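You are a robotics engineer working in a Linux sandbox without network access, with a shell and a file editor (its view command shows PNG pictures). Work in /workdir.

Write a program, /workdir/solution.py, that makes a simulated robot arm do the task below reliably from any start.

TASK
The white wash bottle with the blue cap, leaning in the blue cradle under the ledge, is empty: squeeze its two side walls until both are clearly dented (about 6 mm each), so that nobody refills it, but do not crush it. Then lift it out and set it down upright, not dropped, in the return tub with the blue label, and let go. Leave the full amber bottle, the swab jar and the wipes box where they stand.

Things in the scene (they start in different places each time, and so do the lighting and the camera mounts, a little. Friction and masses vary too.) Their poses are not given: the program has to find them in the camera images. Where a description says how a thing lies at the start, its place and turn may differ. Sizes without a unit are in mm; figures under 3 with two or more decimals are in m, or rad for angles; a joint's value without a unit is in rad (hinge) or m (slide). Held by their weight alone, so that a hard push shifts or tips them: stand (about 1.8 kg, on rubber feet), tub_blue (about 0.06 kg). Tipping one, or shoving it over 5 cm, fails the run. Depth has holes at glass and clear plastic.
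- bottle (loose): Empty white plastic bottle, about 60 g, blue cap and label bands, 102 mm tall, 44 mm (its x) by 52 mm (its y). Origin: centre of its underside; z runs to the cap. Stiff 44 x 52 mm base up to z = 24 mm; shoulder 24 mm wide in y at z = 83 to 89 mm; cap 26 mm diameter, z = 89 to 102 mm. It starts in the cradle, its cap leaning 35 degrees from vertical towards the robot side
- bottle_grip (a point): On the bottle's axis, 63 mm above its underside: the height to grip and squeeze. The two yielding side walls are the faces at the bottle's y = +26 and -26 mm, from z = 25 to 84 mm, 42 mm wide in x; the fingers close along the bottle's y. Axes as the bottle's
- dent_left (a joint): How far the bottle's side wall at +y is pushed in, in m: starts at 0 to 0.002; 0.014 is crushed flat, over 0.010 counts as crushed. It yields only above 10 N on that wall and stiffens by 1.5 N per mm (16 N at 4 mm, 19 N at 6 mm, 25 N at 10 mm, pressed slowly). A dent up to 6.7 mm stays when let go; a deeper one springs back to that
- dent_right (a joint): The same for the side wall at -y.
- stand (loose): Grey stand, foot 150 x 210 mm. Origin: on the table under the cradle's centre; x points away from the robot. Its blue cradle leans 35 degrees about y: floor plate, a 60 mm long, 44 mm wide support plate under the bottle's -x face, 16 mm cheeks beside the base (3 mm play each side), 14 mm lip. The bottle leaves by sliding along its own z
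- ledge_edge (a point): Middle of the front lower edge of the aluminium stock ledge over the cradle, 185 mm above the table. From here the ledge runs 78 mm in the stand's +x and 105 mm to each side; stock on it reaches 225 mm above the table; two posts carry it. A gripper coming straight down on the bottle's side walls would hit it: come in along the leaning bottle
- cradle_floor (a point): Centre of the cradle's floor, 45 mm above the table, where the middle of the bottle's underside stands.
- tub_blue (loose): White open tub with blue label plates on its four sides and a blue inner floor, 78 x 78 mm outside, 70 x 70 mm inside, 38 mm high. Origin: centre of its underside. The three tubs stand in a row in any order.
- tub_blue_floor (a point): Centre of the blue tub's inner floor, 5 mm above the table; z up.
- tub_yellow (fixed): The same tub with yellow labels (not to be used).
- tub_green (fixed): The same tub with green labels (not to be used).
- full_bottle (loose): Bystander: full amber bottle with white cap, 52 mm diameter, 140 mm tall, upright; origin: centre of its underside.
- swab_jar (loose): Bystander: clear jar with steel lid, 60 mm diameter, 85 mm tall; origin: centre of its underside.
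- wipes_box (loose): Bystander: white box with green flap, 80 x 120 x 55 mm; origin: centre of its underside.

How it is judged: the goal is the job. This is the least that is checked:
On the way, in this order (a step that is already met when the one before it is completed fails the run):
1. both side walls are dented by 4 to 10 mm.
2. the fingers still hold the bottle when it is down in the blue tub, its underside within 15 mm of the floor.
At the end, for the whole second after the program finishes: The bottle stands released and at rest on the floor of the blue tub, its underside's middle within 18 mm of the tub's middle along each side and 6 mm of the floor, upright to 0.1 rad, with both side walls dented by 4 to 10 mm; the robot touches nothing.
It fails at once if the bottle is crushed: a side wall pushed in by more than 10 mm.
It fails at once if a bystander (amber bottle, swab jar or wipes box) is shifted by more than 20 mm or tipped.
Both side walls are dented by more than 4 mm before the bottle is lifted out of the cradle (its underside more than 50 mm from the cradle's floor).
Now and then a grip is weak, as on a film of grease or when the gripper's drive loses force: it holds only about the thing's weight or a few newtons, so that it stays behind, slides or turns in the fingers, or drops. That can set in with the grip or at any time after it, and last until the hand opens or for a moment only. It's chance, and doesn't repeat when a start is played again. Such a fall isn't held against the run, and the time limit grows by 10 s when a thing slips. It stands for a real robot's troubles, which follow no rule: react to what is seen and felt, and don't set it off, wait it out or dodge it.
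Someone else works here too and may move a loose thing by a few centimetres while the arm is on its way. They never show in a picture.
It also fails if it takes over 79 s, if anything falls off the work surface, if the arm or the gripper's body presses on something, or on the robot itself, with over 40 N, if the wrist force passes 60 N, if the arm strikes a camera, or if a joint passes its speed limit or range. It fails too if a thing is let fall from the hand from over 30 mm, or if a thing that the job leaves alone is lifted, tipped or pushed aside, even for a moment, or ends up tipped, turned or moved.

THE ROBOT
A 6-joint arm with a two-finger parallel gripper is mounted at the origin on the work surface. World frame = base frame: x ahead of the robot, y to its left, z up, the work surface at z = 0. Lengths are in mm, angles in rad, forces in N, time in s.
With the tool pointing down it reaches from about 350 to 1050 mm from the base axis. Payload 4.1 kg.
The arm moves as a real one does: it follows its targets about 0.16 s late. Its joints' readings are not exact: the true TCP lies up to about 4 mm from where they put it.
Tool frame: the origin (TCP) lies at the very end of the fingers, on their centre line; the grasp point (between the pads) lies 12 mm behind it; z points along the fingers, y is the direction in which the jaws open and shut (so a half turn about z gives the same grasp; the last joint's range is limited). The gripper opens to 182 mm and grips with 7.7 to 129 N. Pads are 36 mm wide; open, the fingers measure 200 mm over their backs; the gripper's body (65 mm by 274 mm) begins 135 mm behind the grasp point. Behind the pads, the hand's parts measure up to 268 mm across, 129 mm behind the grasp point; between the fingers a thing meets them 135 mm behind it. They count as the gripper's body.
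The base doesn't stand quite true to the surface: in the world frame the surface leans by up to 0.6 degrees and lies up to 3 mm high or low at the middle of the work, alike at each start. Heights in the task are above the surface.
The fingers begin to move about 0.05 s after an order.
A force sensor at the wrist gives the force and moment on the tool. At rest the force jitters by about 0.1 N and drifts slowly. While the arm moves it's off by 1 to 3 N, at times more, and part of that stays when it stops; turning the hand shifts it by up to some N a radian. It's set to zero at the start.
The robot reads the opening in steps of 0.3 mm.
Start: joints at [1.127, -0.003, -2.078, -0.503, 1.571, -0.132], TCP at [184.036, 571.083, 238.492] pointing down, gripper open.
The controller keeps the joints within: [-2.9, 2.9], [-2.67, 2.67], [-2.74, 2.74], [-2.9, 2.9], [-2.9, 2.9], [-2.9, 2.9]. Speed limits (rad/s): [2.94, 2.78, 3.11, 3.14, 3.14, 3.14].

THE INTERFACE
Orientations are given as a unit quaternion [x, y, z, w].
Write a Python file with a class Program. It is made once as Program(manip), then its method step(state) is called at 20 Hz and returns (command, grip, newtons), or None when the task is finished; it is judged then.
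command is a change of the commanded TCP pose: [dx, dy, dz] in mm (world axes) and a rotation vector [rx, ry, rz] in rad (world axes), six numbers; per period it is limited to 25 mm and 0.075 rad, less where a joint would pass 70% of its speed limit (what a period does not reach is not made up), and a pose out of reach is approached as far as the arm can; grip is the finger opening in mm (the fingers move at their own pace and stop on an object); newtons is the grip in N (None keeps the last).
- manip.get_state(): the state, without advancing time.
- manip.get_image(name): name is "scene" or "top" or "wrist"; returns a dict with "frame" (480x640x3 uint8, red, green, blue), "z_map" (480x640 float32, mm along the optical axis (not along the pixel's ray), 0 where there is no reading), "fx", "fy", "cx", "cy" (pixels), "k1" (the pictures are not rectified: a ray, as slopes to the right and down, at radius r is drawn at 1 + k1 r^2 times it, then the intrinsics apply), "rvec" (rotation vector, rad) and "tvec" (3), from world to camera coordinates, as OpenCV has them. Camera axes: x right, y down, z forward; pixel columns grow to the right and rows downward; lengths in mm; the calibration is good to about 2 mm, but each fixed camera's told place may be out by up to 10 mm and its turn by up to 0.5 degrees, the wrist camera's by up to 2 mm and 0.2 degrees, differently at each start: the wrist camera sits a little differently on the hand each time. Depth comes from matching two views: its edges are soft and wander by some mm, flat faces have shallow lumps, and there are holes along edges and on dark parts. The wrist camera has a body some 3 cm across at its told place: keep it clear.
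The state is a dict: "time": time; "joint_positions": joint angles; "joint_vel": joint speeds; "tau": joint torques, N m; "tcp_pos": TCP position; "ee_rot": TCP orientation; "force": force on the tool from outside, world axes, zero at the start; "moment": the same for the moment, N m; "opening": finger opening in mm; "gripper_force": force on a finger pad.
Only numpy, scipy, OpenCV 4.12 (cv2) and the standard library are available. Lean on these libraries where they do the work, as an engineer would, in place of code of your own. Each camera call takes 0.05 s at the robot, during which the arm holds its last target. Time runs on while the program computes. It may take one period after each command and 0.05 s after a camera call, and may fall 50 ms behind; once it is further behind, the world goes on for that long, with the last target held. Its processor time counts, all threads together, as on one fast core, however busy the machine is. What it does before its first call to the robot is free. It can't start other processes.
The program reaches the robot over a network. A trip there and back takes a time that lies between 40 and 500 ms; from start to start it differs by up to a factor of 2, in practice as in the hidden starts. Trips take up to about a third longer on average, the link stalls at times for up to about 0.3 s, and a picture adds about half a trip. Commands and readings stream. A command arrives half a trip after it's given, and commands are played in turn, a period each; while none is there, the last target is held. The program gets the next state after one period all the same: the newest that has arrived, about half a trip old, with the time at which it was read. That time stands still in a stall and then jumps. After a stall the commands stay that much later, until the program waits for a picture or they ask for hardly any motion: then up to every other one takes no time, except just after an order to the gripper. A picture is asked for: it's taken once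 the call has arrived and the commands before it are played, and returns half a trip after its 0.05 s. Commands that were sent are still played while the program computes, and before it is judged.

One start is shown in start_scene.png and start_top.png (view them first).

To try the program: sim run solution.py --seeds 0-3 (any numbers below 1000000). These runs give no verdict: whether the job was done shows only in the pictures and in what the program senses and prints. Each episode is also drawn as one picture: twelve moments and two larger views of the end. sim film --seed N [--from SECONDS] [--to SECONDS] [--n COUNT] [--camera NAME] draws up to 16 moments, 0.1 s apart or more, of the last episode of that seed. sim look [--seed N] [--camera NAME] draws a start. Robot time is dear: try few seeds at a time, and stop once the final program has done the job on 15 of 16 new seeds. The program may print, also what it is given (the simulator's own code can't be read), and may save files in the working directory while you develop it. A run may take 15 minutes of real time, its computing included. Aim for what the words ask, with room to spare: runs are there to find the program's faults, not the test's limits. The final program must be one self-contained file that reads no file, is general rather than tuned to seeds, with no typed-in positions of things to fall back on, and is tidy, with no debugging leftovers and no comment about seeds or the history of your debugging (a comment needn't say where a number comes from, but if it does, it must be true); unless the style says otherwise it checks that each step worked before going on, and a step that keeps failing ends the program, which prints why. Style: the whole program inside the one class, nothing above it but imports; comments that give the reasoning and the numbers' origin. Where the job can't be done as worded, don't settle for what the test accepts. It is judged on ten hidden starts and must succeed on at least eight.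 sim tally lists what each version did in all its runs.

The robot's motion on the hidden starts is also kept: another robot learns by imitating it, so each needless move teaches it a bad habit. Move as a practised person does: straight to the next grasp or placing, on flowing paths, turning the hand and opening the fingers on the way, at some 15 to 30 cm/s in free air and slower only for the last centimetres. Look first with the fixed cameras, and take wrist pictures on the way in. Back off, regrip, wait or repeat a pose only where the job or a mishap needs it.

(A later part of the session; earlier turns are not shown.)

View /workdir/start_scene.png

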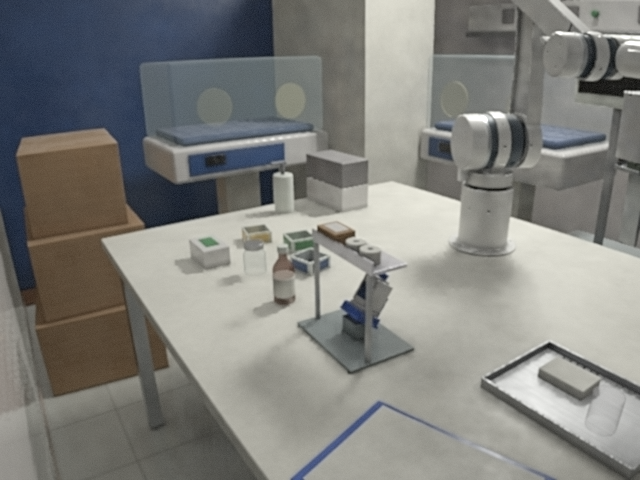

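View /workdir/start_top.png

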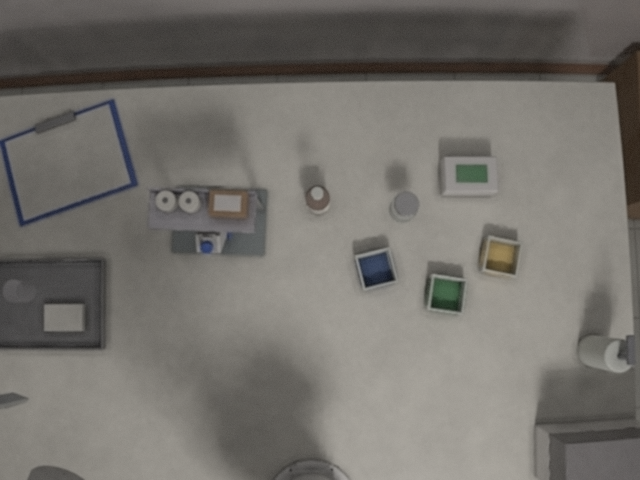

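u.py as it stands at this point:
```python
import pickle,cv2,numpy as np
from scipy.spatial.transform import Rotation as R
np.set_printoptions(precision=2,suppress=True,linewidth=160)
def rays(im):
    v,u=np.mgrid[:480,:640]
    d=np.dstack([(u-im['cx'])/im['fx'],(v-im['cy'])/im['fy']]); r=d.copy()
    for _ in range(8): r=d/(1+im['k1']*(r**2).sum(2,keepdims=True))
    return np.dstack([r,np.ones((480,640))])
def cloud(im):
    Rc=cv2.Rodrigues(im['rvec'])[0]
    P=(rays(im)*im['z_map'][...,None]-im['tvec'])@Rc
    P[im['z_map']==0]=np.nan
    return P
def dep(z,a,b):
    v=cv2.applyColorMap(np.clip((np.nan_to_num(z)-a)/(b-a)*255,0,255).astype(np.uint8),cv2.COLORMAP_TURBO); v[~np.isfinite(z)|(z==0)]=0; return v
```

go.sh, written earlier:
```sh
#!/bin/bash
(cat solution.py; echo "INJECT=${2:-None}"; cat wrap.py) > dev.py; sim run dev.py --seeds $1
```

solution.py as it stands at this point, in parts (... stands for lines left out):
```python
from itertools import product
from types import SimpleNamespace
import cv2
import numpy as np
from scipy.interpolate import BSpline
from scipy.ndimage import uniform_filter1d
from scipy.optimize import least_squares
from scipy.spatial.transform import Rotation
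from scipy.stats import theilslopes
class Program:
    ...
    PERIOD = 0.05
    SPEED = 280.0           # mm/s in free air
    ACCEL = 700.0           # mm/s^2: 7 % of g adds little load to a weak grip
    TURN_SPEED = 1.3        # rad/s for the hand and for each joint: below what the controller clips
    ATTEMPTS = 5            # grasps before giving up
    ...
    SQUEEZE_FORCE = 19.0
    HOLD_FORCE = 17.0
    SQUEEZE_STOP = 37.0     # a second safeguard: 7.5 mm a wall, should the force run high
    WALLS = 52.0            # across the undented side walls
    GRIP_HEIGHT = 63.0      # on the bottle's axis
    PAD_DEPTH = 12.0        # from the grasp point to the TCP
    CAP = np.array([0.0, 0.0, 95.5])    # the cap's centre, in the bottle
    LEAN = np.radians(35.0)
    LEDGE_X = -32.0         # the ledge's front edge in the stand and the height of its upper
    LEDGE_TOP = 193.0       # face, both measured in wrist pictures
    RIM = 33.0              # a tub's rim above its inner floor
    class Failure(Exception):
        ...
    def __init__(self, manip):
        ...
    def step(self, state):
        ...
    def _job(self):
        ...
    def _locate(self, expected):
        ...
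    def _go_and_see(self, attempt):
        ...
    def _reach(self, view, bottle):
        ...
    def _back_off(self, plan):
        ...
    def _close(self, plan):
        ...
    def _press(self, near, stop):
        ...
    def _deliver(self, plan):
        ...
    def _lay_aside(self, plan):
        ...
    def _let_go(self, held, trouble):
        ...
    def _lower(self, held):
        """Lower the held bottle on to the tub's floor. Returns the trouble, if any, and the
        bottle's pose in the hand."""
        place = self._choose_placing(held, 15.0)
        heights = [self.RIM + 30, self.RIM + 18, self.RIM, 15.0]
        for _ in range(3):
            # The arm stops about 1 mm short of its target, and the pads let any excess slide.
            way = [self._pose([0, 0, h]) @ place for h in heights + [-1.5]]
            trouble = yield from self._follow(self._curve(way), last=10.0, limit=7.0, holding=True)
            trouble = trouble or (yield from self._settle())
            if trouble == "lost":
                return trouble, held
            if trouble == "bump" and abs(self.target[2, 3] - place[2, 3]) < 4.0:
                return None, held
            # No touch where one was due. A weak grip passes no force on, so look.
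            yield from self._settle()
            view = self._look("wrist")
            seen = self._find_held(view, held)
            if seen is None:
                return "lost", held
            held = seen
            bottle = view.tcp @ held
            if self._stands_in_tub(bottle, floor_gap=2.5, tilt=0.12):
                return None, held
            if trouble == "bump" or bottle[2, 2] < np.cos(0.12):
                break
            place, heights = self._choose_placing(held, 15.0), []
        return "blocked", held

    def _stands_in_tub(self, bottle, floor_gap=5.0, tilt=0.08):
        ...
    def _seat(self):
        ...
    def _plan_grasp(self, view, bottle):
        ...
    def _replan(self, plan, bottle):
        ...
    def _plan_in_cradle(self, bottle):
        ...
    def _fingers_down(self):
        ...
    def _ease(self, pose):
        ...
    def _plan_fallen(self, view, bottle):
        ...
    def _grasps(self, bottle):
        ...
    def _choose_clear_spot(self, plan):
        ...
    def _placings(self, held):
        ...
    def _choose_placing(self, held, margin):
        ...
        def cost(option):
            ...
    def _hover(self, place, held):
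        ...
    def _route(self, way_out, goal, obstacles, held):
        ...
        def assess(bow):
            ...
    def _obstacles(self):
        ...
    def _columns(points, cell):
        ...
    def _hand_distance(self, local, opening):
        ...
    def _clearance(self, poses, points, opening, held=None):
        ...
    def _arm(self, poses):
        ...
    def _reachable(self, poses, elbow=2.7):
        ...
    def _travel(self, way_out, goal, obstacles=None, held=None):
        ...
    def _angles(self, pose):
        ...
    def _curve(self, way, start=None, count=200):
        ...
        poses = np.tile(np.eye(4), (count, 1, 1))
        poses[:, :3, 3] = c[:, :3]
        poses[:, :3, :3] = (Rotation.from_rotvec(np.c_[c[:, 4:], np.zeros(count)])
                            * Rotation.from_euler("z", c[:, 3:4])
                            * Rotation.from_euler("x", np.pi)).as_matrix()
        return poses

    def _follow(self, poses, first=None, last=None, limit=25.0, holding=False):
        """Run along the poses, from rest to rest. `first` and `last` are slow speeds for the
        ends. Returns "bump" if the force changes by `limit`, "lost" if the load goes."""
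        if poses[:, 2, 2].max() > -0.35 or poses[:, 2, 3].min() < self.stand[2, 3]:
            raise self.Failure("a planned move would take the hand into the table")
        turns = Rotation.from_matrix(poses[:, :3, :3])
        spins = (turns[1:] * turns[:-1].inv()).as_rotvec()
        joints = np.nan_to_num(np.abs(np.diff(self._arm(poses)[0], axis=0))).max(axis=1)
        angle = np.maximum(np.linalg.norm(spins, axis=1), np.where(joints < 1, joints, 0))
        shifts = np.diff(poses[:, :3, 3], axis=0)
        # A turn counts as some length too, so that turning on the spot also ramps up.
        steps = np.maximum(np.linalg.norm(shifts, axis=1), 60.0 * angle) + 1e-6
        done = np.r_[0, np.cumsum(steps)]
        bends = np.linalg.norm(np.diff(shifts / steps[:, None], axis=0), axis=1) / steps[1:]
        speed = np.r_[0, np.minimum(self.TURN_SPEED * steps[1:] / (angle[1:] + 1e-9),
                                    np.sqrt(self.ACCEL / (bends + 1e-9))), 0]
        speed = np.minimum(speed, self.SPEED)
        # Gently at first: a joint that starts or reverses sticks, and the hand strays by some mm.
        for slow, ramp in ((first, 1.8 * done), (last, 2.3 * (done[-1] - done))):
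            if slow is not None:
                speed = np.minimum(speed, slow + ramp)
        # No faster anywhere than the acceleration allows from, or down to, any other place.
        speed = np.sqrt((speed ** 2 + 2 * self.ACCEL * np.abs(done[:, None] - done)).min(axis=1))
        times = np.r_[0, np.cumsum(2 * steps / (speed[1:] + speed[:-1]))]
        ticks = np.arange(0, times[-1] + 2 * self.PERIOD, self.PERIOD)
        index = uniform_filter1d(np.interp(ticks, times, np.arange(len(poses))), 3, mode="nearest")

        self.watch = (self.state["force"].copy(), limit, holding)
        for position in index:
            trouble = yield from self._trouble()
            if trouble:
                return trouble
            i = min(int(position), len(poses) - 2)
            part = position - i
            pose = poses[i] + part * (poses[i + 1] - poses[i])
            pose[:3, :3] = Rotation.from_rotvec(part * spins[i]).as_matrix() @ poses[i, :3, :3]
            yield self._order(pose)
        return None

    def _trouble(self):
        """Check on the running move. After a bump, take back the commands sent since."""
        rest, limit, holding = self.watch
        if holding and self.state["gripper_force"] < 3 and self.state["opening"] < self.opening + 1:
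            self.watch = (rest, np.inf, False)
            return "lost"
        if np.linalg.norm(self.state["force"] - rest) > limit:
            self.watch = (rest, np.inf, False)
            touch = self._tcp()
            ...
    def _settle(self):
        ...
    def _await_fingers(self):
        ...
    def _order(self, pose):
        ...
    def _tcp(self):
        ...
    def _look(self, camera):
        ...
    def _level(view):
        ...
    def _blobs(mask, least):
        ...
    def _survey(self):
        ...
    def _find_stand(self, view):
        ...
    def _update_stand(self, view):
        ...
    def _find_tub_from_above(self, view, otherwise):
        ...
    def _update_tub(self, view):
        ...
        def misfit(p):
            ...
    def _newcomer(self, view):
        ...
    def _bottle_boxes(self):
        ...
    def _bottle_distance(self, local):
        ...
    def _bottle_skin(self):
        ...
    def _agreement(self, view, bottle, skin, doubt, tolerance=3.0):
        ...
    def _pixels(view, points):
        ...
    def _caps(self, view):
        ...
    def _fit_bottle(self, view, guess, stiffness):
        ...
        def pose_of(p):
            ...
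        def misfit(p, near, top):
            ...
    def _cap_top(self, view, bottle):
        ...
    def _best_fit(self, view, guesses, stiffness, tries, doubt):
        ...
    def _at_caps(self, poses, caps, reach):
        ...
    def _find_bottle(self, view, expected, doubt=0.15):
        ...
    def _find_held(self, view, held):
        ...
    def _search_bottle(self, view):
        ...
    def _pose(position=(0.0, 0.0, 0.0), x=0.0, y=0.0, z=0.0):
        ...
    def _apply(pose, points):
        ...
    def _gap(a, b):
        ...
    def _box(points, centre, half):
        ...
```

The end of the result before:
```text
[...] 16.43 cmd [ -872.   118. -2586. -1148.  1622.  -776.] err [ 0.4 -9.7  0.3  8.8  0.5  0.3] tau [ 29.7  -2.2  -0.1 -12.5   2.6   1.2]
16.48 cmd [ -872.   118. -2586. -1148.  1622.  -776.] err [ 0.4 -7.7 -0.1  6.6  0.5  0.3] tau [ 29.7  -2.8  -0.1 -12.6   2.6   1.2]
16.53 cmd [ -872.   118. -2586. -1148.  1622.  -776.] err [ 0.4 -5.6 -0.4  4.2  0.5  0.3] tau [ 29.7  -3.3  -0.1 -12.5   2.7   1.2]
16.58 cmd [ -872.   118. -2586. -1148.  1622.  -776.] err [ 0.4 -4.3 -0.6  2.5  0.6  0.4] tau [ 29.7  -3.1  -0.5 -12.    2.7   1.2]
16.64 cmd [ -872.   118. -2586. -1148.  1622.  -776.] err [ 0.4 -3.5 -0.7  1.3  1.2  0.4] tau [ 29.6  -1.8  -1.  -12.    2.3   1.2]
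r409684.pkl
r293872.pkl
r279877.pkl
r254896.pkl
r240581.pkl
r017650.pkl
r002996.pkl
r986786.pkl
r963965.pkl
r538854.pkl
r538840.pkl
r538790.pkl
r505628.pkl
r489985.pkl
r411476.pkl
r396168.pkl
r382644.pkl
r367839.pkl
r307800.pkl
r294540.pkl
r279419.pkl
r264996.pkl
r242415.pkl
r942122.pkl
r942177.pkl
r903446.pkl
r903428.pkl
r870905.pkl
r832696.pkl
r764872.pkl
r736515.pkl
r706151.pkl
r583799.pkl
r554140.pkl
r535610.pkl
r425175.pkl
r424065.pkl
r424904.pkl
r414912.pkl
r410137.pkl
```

```bash
cd /workdir && cat > st.py <<'E'
from u import *
import sys,os,glob
from solution import Program
P=Program(None)
np.set_printoptions(precision=1,suppress=True,linewidth=220)
fs=sorted(glob.glob('data/r*.pkl'),key=os.path.getmtime)[-int(sys.argv[1]):]
for f in fs:
    log,ims=pickle.load(open(f,'rb'))
    C=np.array([l['cmd'][:3,3] for l in log]); T=np.array([l['tcp_pos'] for l in log]); t=np.array([l['time'] for l in log]); gf=np.array([l['gripper_force'] for l in log])
    d=np.diff(C,axis=0)
    vert=(np.linalg.norm(d[:,:2],axis=1)<0.03)&(d[:,2]<-0.2)&(gf[1:]>10)
    idx=[i for i in range(len(vert)-8) if vert[i:i+8].all()]
    if not idx: print(f,'none'); continue
    i0=idx[0]; xy=C[i0+2,:2]
    i1=i0
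    while i1+1<len(C) and np.linalg.norm(C[i1+1,:2]-xy)<0.5 and C[i1+1,2]<=C[i1,2]+1e-6: i1+=1
    z0=C[i1,2]; rad=xy/np.linalg.norm(xy); tan=np.array([-rad[1],rad[0]])
    out=[]
    for k in range(i0+6,min(i0+40,len(T)),3):
        e=T[k,:2]-xy; out.append('%2.0f:%3.0f,%3.0f'%(T[k,2]-z0,e@rad,e@tan))
    print(f[5:12],' | '.join(out))
E
python3 st.py 36
```

```text
r425175 56: -1, -9 | 37:  2, -4 | 26:  3, -2 | 16:  1, -0 |  9:  0,  0 |  4:  0,  0 |  2:  0,  0 |  1:  0,  0 |  1: -0,  0 |  1: -0,  0 |  1: -0,  0 |  1: -0,  0
r535610 57: -3, -8 | 40:  5, -2 | 31:  3, -1 | 22:  2, -0 | 13:  0,  0 |  6:  0,  0 |  3:  0,  0 |  1:  0,  0 |  1:  1,  0 |  1:  1,  0 |  1:  1,  0 |  1:  0,  0
data/r554140.pkl none
data/r583799.pkl none
data/r706151.pkl none
r736515 65: -6,  8 | 62: -3,  4 | 61: -2,  3 | 50:  4,  1 | 31:  4,  0 | 18:  1,  0 | 10:  1,  0 |  5:  1,  0 |  3:  0,  0 |  1:  0,  0 |  1:  0,  0 |  1:  0,  0
r764872 68:  1,  1 | 64:  0, -1 | 58:  2, -0 | 42:  2, -0 | 28: -0, -0 | 14: -0,  0 |  9: -0,  0 |  6:  0,  1 |  2: -0,  1 |  1: -0,  1 |  1:  0,  1 |  1:  0,  1
r832696 67:  0, -9 | 62:  0, -5 | 58:  3, -3 | 42:  2, -2 | 25:  0, -1 | 15: -0, -1 |  8:  0, -1 |  5:  1, -0 |  2:  1,  0 |  2:  2,  0 |  2:  2,  0 |  2:  2,  0
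r870905 69:  5, -0 | 64:  2,  0 | 61:  2, -0 | 48:  3, -0 | 31:  1,  0 | 16: -0,  0 | 10:  0,  0 |  5:  0,  0 |  2:  0,  0 |  1:  0,  0 |  1:  1,  0 |  1:  1,  0
r903428 55:-12, -8 | 43: -3, -5 | 35:  3, -4 | 21:  3, -4 | 12:  1, -1 |  8:  1, -0 |  3:  0,  0 |  1:  0,  0 |  1:  1,  0 |  1:  1,  0 |  1:  1,  0 |  1:  1,  0
r903446 68:  6, -7 | 63:  3, -3 | 54:  4, -2 | 36:  2, -1 | 21:  1, -1 | 12:  1, -1 |  7:  1, -1 |  3:  1,  0 |  1:  0,  0 |  1:  0,  0 |  1:  1,  0 |  1:  1,  0
data/r942177.pkl none
r942122 61:  0, -2 | 42:  5,  2 | 30:  8,  5 | 16:  5,  6 | 10:  4,  7 |  5:  4,  7 |  2:  4,  7 |  1:  5,  7 |  0:  5,  7 |  0:  5,  7 | -3:  4, 11 | -2:  6, 13
r242415 55: -5, -6 | 40:  3, -4 | 28:  6, -3 | 15:  4, -3 |  5:  1, -2 | 12: -2, -1 | 30:  6, -0 | 32:  6, -0 | 33:  6,  0 | 33:  6, -1 | 33:  6, -2 | 33:  6, -2
r264996 59: -3, -8 | 46:  3, -2 | 33:  5, -0 | 20:  1,  0 | 11:  1,  0 |  6:  0,  0 |  3:  0,  0 |  2:  1,  1 |  2:  1,  1 |  2:  1,  1 |  2:  1,  1 |  2:  1,  1
r279419 61:  1, -4 | 44:  3, -2 | 27:  3, -1 | 17:  1, -1 |  9:  1, -1 |  4:  0, -0 |  2:  0, -0 |  2:  1, -0 |  2:  1, -0 |  2:  1, -0 |  2:  1, -0 |  2:  1, -0
r294540 64: -2, -4 | 47:  7, -4 | 31:  6, -4 | 17:  2, -2 | 10:  1, -1 |  5:  1,  0 |  2:  0,  0 |  2:  1,  0 |  1:  1,  0 |  1:  1,  0 |  1:  1,  0 |  1:  1,  0
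r307800 63: -2, -4 | 59: -3, -3 | 49: -1, -1 | 34:  4,  1 | 22:  2,  1 | 12:  0,  0 |  6:  0,  1 |  3:  0,  0 |  1: -0,  0 |  1: -0,  0 |  1: -0,  0 |  1: -0,  0
r367839 69: -4, -7 | 54:  6, -7 | 35:  4, -5 | 21:  1, -2 | 13:  1, -0 |  7:  0,  0 |  4:  1,  0 |  4:  2,  0 |  4:  2, -0 |  3:  2,  0 |  3:  2,  0 |  3:  1,  0
r382644 58: -2, -4 | 44:  7, -3 | 28:  5, -2 | 16:  2, -1 |  9:  1,  0 |  5:  1,  0 |  3:  1,  0 |  3:  2, -0 |  3:  2, -0 |  3:  2, -0 |  3:  2, -0 |  4:  0, -0
data/r396168.pkl none
r411476 59: -4, -7 | 45:  3, -2 | 31:  5, -0 | 18:  1,  0 | 11:  0,  1 |  7:  0,  0 |  2:  0,  0 |  1:  0,  0 |  1:  0,  0 |  1:  0,  0 |  0: -1,  0 | -0: -1,  0
r489985 67: -6, -7 | 56:  3, -3 | 40:  4, -1 | 25:  1,  0 | 16:  0,  0 | 12:  0,  0 |  7:  0,  0 |  4:  0,  0 |  2:  0,  0 |  1:  0,  0 |  1:  0,  0 |  1:  0,  0
r505628 60: -2, -3 | 49:  6, -2 | 33:  2, -1 | 22:  0,  0 | 15:  0,  0 | 10:  0,  1 |  6:  0,  1 |  3: -0,  1 |  1: -0,  1 |  1: -0,  1 |  1:  0,  0 |  1:  0,  0
r538790 57: -1, -3 | 47:  3, -1 | 34:  4, -0 | 22:  1,  0 | 15:  0,  0 |  9:  0,  0 |  5:  0,  0 |  3: -0,  0 |  1:  0,  0 |  1:  0,  0 |  1:  0,  0 |  1:  0,  0
r538840 71:  7,-18 | 56:  6,-11 | 40:  6, -9 | 25:  2, -5 | 17:  1, -2 | 10:  0, -0 |  6:  0,  0 |  4:  0,  0 |  2: -0,  0 |  1:  0,  0 |  1:  0,  0 |  1:  0,  0
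r538854 67: -7,-13 | 55: -0, -4 | 43:  6, -1 | 29:  2, -0 | 20:  1,  0 | 13:  0,  0 | 10:  0,  0 |  5:  0,  0 |  3: -0,  0 |  1: -0,  0 |  1: -0,  0 |  1: -0,  0
r963965 56: -4, -3 | 47:  3, -1 | 32:  2, -0 | 21:  0,  0 | 14:  0,  0 |  9:  0,  0 |  5:  0,  0 |  3:  0,  0 |  1:  0,  0 |  1:  0,  0 |  1:  1,  0 |  1:  0,  0
r986786 57: -2, -2 | 49:  5, -1 | 34:  4, -0 | 22:  1,  0 | 14:  1,  0 |  9:  1,  0 |  6:  0,  1 |  3:  0,  1 |  1:  0,  1 |  1:  0,  1 |  1:  0,  1 |  1:  0,  1
r002996 64:  0, 15 | 57:  4,  3 | 44:  6,  0 | 27:  1,  1 | 18:  1,  1 | 14:  1,  1 |  7:  0,  1 |  5:  0,  1 |  2:  0,  1 |  1:  0,  1 |  1:  0,  1 |  1:  0,  1
r017650 64: -0, -9 | 54:  5, -1 | 40:  4, -0 | 25:  1,  0 | 17:  1,  0 | 11:  0,  0 |  6:  0,  0 |  4:  0,  0 |  2:  0,  0 |  1:  0,  0 |  1:  0,  0 |  1:  0,  0
r240581 64:-11,-14 | 58: -3, -4 | 55:  3, -2 | 42:  6, -2 | 26:  3, -1 | 17:  1,  0 | 11:  1,  0 |  7:  0,  0 |  4:  0,  0 |  2:  0,  0 |  1:  0,  0 |  1:  0,  0
r254896 57: -0, -1 | 47:  7, -3 | 36:  7, -3 | 23:  5, -2 | 14:  2, -1 |  8:  1, -1 |  6:  1, -0 |  3:  0, -0 |  1:  0, -0 |  1:  0, -0 |  1:  0, -0 |  1:  0, -0
r279877 59:-14, -0 | 47: -4, -2 | 39:  3, -3 | 25:  2, -1 | 17:  1, -0 | 11:  0, -0 |  7:  0,  0 |  4:  0,  0 |  2:  0,  0 |  1:  0,  0 |  1:  1,  0 |  1:  1,  0
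r293872 61: -4,  0 | 59: -2,  1 | 58:  3,  1 | 45:  9, -0 | 30:  7, -0 | 20:  6,  0 | 12:  2, -0 |  7:  1, -0 |  4:  1,  0 |  1:  1,  1 |  1:  0,  1 |  1:  1,  1
r409684 49: -1,-10 | 42:  7, -9 | 28:  7, -9 | 19: 10, -9 |  8:  6, -8 | 12:  2, -7 | 23:  7, -8 | 23:  7, -8 | 23:  7, -8 | 23:  7, -8 | 25:  6, -8 | 30:  6, -8
```

```bash
cd /workdir && cp solution.py prev_final.py && python3 - <<'E'
s=open('solution.py').read()
def rep(a,b):
    global s
    assert s.count(a)==1,a
    s=s.replace(a,b)
rep("heights = [self.RIM + 30, self.RIM + 18, self.RIM, 15.0]","heights = [self.RIM + 40, self.RIM + 32, self.RIM + 14, 15.0]")
rep("""            trouble = yield from self._follow(self._curve(way), last=10.0, limit=7.0, holding=True)
            trouble = trouble or (yield from self._settle())
            if trouble == "lost":""","""            trouble = yield from self._follow(self._curve(way), last=10.0, limit=7.0, holding=True,
                                              rim=place[2, 3] + self.RIM)
            trouble = trouble or (yield from self._settle())
            if trouble == "lost":""")
rep('''limit=25.0, holding=False):
        """Run along the poses, from rest to rest. `first` and `last` are slow speeds for the
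        ends. Returns "bump" if the force changes by `limit`, "lost" if the load goes."""''',
'''limit=25.0, holding=False, rim=None):
        """Run along the poses, from rest to rest. `first` and `last` are slow speeds for the
        ends; `rim` is the TCP's height as the load enters the tub. Returns "bump" if the
        force changes by `limit`, "lost" if the load goes."""''')
rep("""        # No faster anywhere than""","""        if rim is not None:
            # The tub leaves 9 mm a side. The hand strays nearly as far at 100 mm/s, and for
            # over half a second after a joint reverses: 32 mm at 40 mm/s lets that die away.
            speed = np.where(poses[:, 2, 3] < rim + 32, np.minimum(speed, 40.0), speed)
        # No faster anywhere than""")
rep("""@ poses[i, :3, :3]
            yield self._order(pose)
        return None
""","""@ poses[i, :3, :3]
            if rim is not None and pose[2, 3] < rim + 2 <= self.target[2, 3]:
                yield from self._await_line()
            yield self._order(pose)
        return None

    def _await_line(self):
        \"\"\"Hold on only while the hand is too far beside its target to pass the tub's rim.\"\"\"
        for _ in range(30):
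            if np.linalg.norm(self.state["tcp_pos"][:2] - self.target[:2, 3]) < 6.0:
                return
            yield self._order(self.target)
""")
open('solution.py','w').write(s)
E
awk 'length>100' solution.py; ./go.sh 1002,143,1005 | grep -v ' fit '; python3 st.py 3
```

```text
seed 1002: ran (17.1 s, 0.38 s of it while the program computed)
  peaks (forces smoothed over 0.04 s; joint_speed as a share of its limit): {'wrist_N': 6.22, 'joint_speed': 0.42}
  printed:
    LOG r508987
    0.5 top [598.2 170.8   0.3 -19.4] [ 370.  -296.9    5.    89. ]
    3.3 stand [587.8 183.4   6.4 -18.4]
    7.2 press True 39.2 19.0 [ 1.1 -1.1 -5.8] [0. 0. 0.]
    11.0 tub True [ 367.5 -284.    10.1   84.9]
    14.2 lower None [  0.5  -0.7  -0.7 -89.9  -0.4   0.1]
    Done: the dented bottle stands in the blue tub.
    15.7 end
seed 143: ran (18.1 s, 0.72 s of it while the program computed)
  peaks (forces smoothed over 0.04 s; joint_speed as a share of its limit): {'wrist_N': 6.88, 'joint_speed': 0.4}
  printed:
    LOG r508989
    0.8 top [497.8 151.   -1.2   7.1] [ 566.7 -262.4    5.     0.3]
    3.6 stand [494.  151.1   3.    5.9]
    8.0 press True 38.7 19.0 [-2.7  1.  -6.1] [0. 0. 0.]
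    11.8 tub True [ 570.6 -269.6    4.9    8.1]
    14.8 trouble bump [0.1 1.6 7.8]
    14.8 lower None [ 0.7  0.1 -0.2  0.  -0.1 -0. ]
    Done: the dented bottle stands in the blue tub.
    16.6 end
seed 1005: ran (18.93 s, 0.72 s of it while the program computed)
  peaks (forces smoothed over 0.04 s; joint_speed as a share of its limit): {'wrist_N': 6.12, 'joint_speed': 0.41}
  printed:
    LOG r508985
    0.8 top [471.4 230.9  -1.   -0.1] [ 486.7 -294.9    5.    79.7]
    3.5 stand [478.9 239.3   7.   -0.2]
    7.8 press True 38.9 19.0 [-1.9  0.3 -5.9] [0. 0. 0.]
    12.2 tub True [ 502.2 -287.9    7.1   79.9]
    15.6 lower None [  0.1  -0.4  -0.6 -90.   -0.2  -0. ]
    Done: the dented bottle stands in the blue tub.
    17.5 end
seed 143 drawn, picture: /workdir/pics/film_68_143.png
seed 1002 drawn, picture: /workdir/pics/film_68_1002.png
seed 1005 drawn, picture: /workdir/pics/film_68_1005.png
3 run
r508987 70: -1, -9 | 67:  3, -4 | 62:  4, -2 | 53:  1, -1 | 47:  1,  0 | 40:  0,  0 | 34:  0,  0 | 28: -0,  0 | 22: -0,  0 | 16: -0,  0 | 10: -0,  1 |  6: -0,  1
r508989 75: -6, -7 | 68:  1, -5 | 64:  5, -2 | 58:  3, -0 | 49:  1,  0 | 43:  0,  0 | 37:  0,  0 | 35:  0,  0 | 26:  0,  0 | 20: -0,  0 | 15:  0,  0 |  9: -0,  0
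r508985 72: -4, -7 | 66: -0, -2 | 64:  4, -0 | 56:  3, -0 | 48:  1,  0 | 42:  0,  0 | 37:  0,  0 | 31:  0,  0 | 25: -0,  0 | 19: -0,  0 | 13: -0,  0 |  8: -0,  0
```

```bash
cd /workdir && sim run solution.py --seeds 2000-2007
```

```text
seed 2000: ran (18.02 s, 0.67 s of it while the program computed)
  peaks (forces smoothed over 0.04 s; joint_speed as a share of its limit): {'wrist_N': 6.46, 'joint_speed': 0.42}; upsets: ['tub_blue was moved 18 mm at 4.0 s']
  printed:
    Done: the dented bottle stands in the blue tub.
seed 2001: ran (17.83 s, 0.36 s of it while the program computed)
  peaks (forces smoothed over 0.04 s; joint_speed as a share of its limit): {'wrist_N': 7.25, 'joint_speed': 0.42}
  printed:
    Done: the dented bottle stands in the blue tub.
seed 2002: ran (17.65 s, 0.42 s of it while the program computed)
  peaks (forces smoothed over 0.04 s; joint_speed as a share of its limit): {'wrist_N': 6.83, 'joint_speed': 0.42}
  printed:
    Done: the dented bottle stands in the blue tub.
seed 2003: ran (17.64 s, 0.72 s of it while the program computed)
  peaks (forces smoothed over 0.04 s; joint_speed as a share of its limit): {'wrist_N': 5.3, 'joint_speed': 0.42}
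  printed:
    Done: the dented bottle stands in the blue tub.
seed 2004: ran (18.16 s, 0.35 s of it while the program computed)
  peaks (forces smoothed over 0.04 s; joint_speed as a share of its limit): {'wrist_N': 7.56, 'joint_speed': 0.42}; upsets: ['tub_blue was moved 35 mm at 3.4 s']
  printed:
    Done: the dented bottle stands in the blue tub.
seed 2005: ran (18.04 s, 0.93 s of it while the program computed)
  peaks (forces smoothed over 0.04 s; joint_speed as a share of its limit): {'wrist_N': 4.73, 'joint_speed': 0.42}; upsets: ['tub_blue was moved 27 mm at 11.0 s']
  printed:
    Done: the dented bottle stands in the blue tub.
seed 2006: ran (17.22 s, 0.57 s of it while the program computed)
  peaks (forces smoothed over 0.04 s; joint_speed as a share of its limit): {'wrist_N': 4.56, 'joint_speed': 0.42}; upsets: ['tub_blue was moved 24 mm at 9.7 s']
  printed:
    Done: the dented bottle stands in the blue tub.
seed 2007: ran (16.91 s, 0.62 s of it while the program computed)
  peaks (forces smoothed over 0.04 s; joint_speed as a share of its limit): {'wrist_N': 6.51, 'joint_speed': 0.42}; upsets: ['tub_blue was moved 34 mm at 9.9 s']
  printed:
    Done: the dented bottle stands in the blue tub.
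seed 2000 drawn, picture: /workdir/pics/film_76_2000.png
seed 2001 drawn, picture: /workdir/pics/film_76_2001.png
seed 2002 drawn, picture: /workdir/pics/film_76_2002.png
seed 2003 drawn, picture: /workdir/pics/film_76_2003.png
seed 2004 drawn, picture: /workdir/pics/film_76_2004.png
seed 2005 drawn, picture: /workdir/pics/film_76_2005.png
seed 2006 drawn, picture: /workdir/pics/film_76_2006.png
seed 2007 drawn, picture: /workdir/pics/film_76_2007.png
8 run
```

View /workdir/pics/film_76_2005.png

```bash
cd /workdir && sim run solution.py --seeds 2008-2015
```

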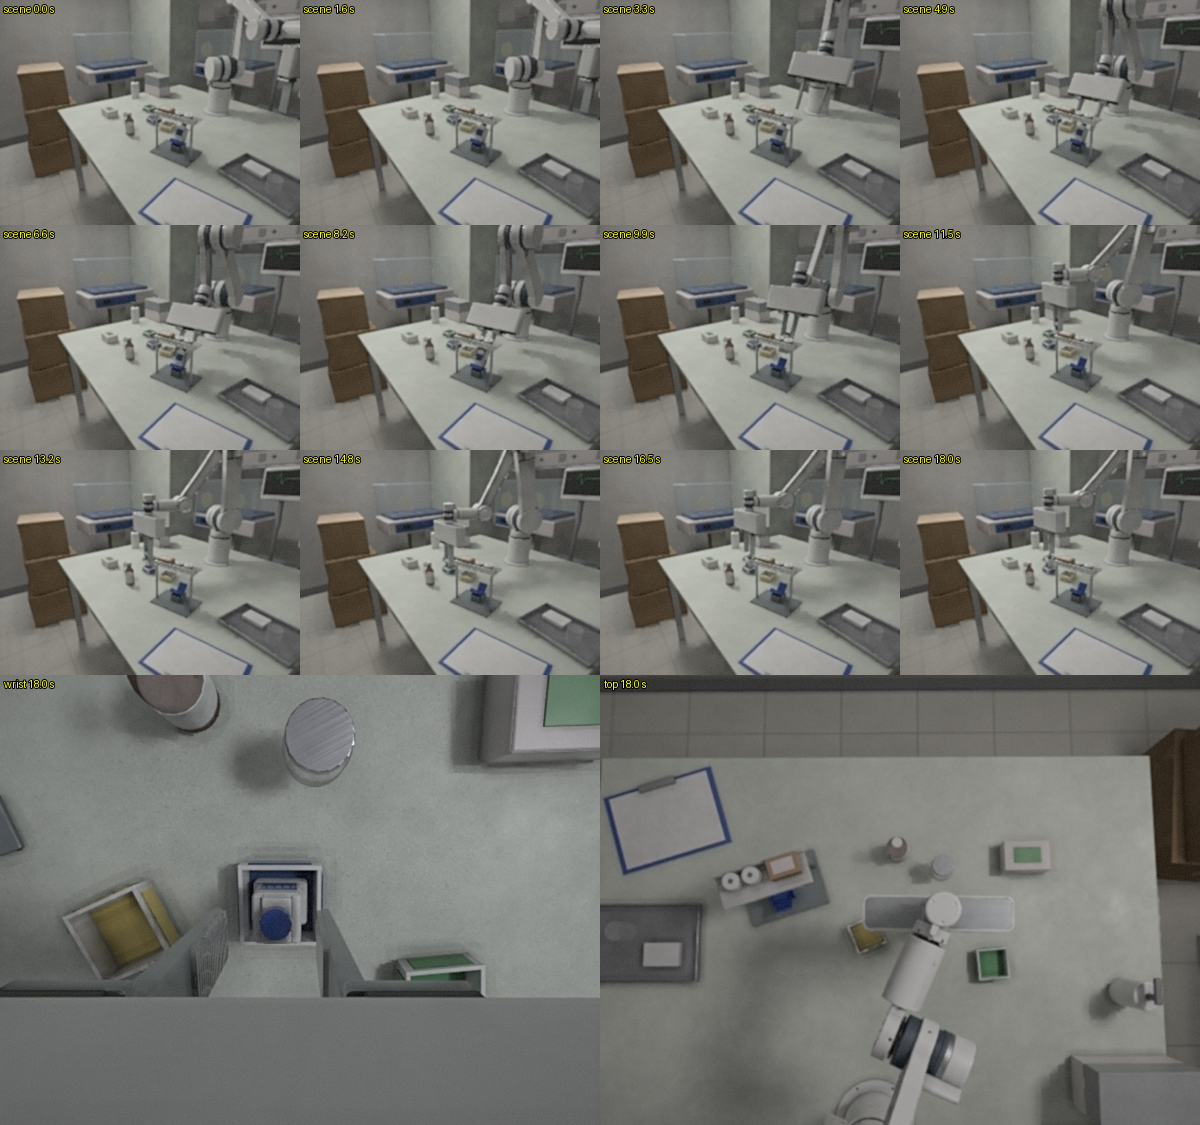

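```text
seed 2008: ran (16.67 s, 0.37 s of it while the program computed)
  peaks (forces smoothed over 0.04 s; joint_speed as a share of its limit): {'wrist_N': 7.46, 'joint_speed': 0.42}
  printed:
    Done: the dented bottle stands in the blue tub.
seed 2009: ran (18.42 s, 0.36 s of it while the program computed)
  peaks (forces smoothed over 0.04 s; joint_speed as a share of its limit): {'wrist_N': 5.93, 'joint_speed': 0.42}; upsets: ['tub_blue was moved 31 mm at 11.0 s']
  printed:
    Done: the dented bottle stands in the blue tub.
seed 2010: ran (17.18 s, 0.33 s of it while the program computed)
  peaks (forces smoothed over 0.04 s; joint_speed as a share of its limit): {'wrist_N': 5.84, 'joint_speed': 0.4}
  printed:
    Done: the dented bottle stands in the blue tub.
seed 2011: ran (19.27 s, 0.7 s of it while the program computed)
  peaks (forces smoothed over 0.04 s; joint_speed as a share of its limit): {'wrist_N': 5.44, 'joint_speed': 0.41}; upsets: ['tub_blue was moved 30 mm at 11.9 s']
  printed:
    Done: the dented bottle stands in the blue tub.
seed 2012: ran (17.14 s, 0.53 s of it while the program computed)
  peaks (forces smoothed over 0.04 s; joint_speed as a share of its limit): {'wrist_N': 6.86, 'joint_speed': 0.41}
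  printed:
    Done: the dented bottle stands in the blue tub.
seed 2013: ran (17.97 s, 0.38 s of it while the program computed)
  peaks (forces smoothed over 0.04 s; joint_speed as a share of its limit): {'wrist_N': 6.26, 'joint_speed': 0.42}; upsets: ['tub_blue was moved 24 mm at 10.7 s']
  printed:
    Done: the dented bottle stands in the blue tub.
seed 2014: ran (18.32 s, 0.33 s of it while the program computed)
  peaks (forces smoothed over 0.04 s; joint_speed as a share of its limit): {'wrist_N': 4.46, 'joint_speed': 0.42}; upsets: ['tub_blue was moved 28 mm at 10.9 s']
  printed:
    Done: the dented bottle stands in the blue tub.
seed 2015: ran (18.18 s, 0.83 s of it while the program computed)
  peaks (forces smoothed over 0.04 s; joint_speed as a share of its limit): {'wrist_N': 6.62, 'joint_speed': 0.42}; upsets: ['tub_blue was moved 31 mm at 4.3 s']
  printed:
    Done: the dented bottle stands in the blue tub.
seed 2008 drawn, picture: /workdir/pics/film_84_2008.png
seed 2009 drawn, picture: /workdir/pics/film_84_2009.png
seed 2010 drawn, picture: /workdir/pics/film_84_2010.png
seed 2011 drawn, picture: /workdir/pics/film_84_2011.png
seed 2012 drawn, picture: /workdir/pics/film_84_2012.png
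seed 2013 drawn, picture: /workdir/pics/film_84_2013.png
seed 2014 drawn, picture: /workdir/pics/film_84_2014.png
seed 2015 drawn, picture: /workdir/pics/film_84_2015.png
8 run
```

```bash
cd /workdir && python3 - <<'E'
import cv2,glob,numpy as np
t=[]
for s in range(2000,2016):
    im=cv2.imread(glob.glob(f'pics/film_*_{s}.png')[0])[675:1005,80:520]
    im=cv2.resize(im,(400,300)); cv2.putText(im,str(s),(5,20),0,0.6,(0,255,255),2); t.append(im)
cv2.imwrite('ends.png',np.vstack([np.hstack(t[i:i+4]) for i in range(0,16,4)]))
E
sim tally | tail -12; grep -n -i 'seed\|open(\|pickle' solution.py
```

View /workdir/ends.png

```text
version 21, dev.py: 1 runs, on seeds 18; peak wrist force 63 N, highest fall 1 mm, largest shift of a thing to be left alone 55 mm
version 22, dev.py: 1 runs, on seeds 18; peak wrist force 6 N, highest fall 1 mm, largest shift of a thing to be left alone 0 mm
version 23, dev.py: 3 runs, on seeds 12,14,18; peak wrist force 6 N, highest fall 0 mm, largest shift of a thing to be left alone 0 mm
version 24, dev.py: 1 runs, on seeds 23; peak wrist force 6 N, highest fall 0 mm, largest shift of a thing to be left alone 0 mm
version 25, dev.py: 1 runs, on seeds 24; peak wrist force 6 N, highest fall 0 mm, largest shift of a thing to be left alone 0 mm
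version 26, dev.py: 1 runs, on seeds 21; peak wrist force 62 N, highest fall 43 mm, largest shift of a thing to be left alone 0 mm
version 27, dev.py: 1 runs, on seeds 25; peak wrist force 4 N, highest fall 0 mm, largest shift of a thing to be left alone 0 mm
version 28, dev.py: 1 runs, on seeds 26; peak wrist force 11 N, highest fall 47 mm, largest shift of a thing to be left alone 0 mm
version 29, solution.py: 8 runs, on seeds 1000-1007; peak wrist force 21 N, highest fall 2 mm, largest shift of a thing to be left alone 0 mm
version 30, dev.py: 1 runs, on seeds 1002; peak wrist force 21 N, highest fall 4 mm, largest shift of a thing to be left alone 0 mm
version 31, dev.py: 3 runs, on seeds 143,1002,1005; peak wrist force 7 N, highest fall 0 mm, largest shift of a thing to be left alone 0 mm
version 32, solution.py as it stands: 16 runs, on seeds 2000-2015; peak wrist force 8 N, highest fall 0 mm, largest shift of a thing to be left alone 0 mm
```

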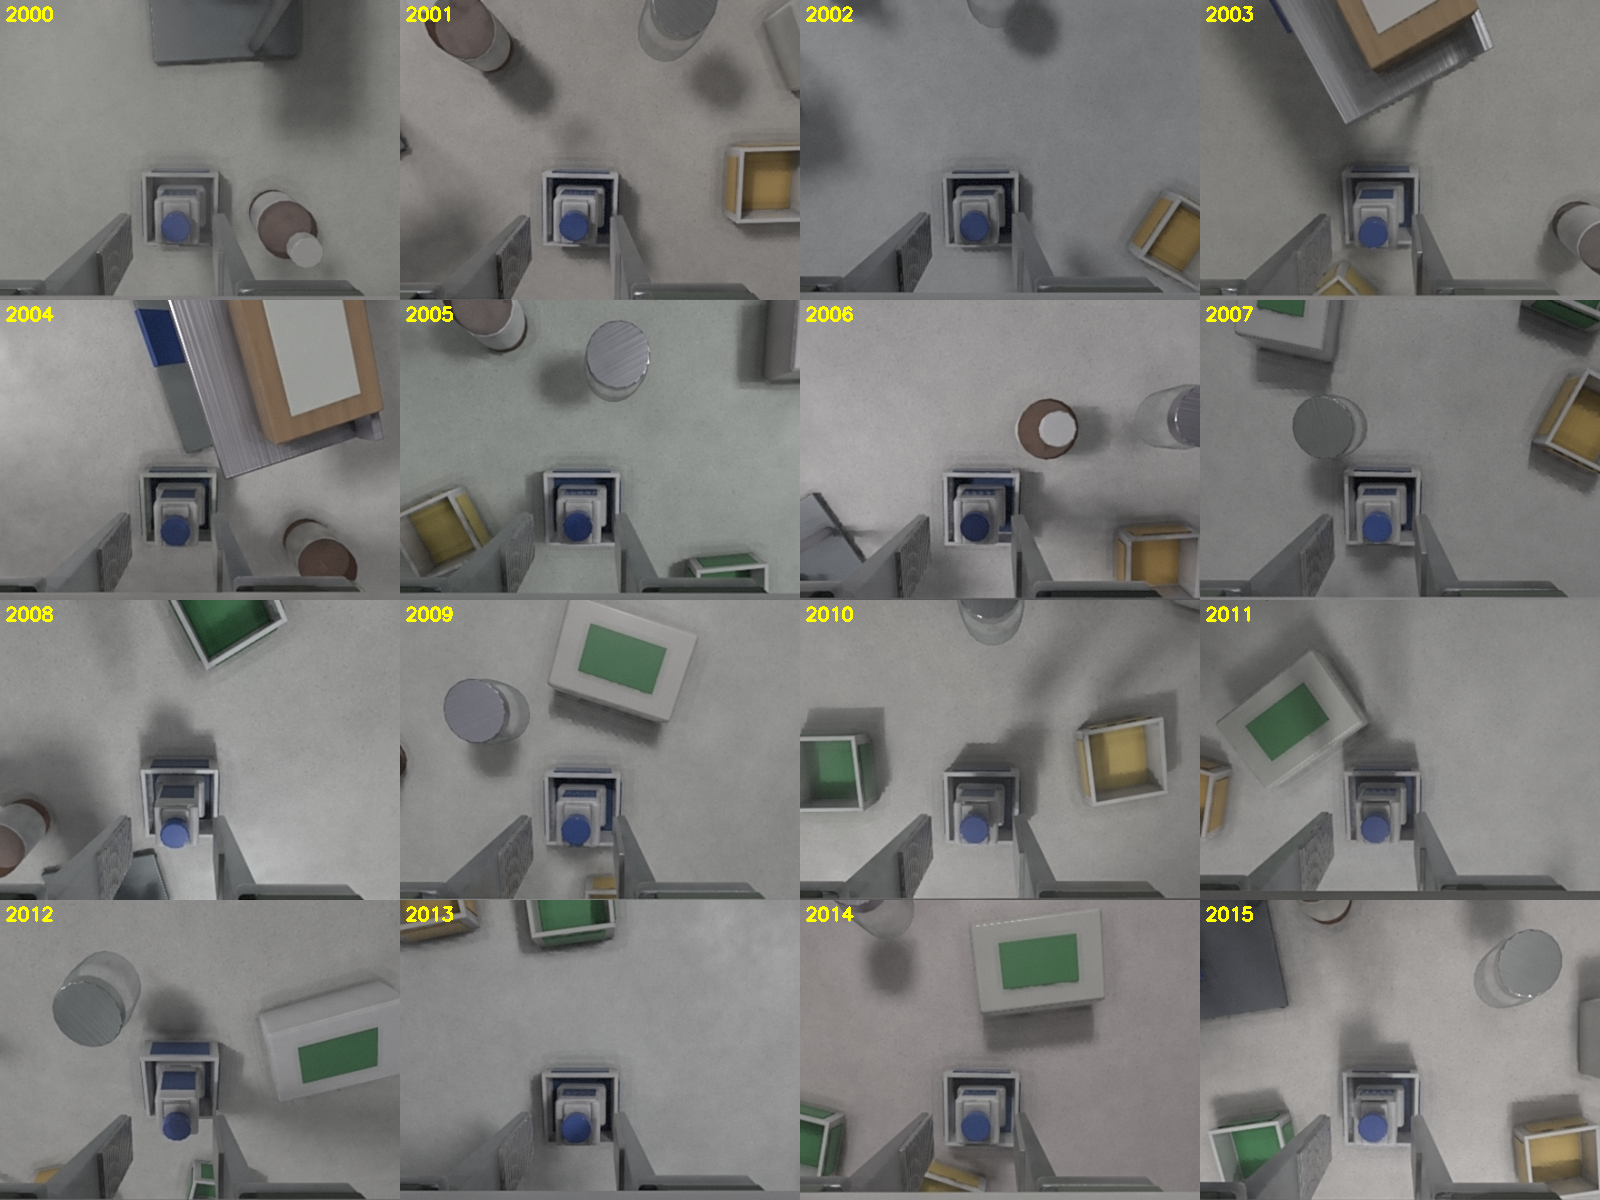

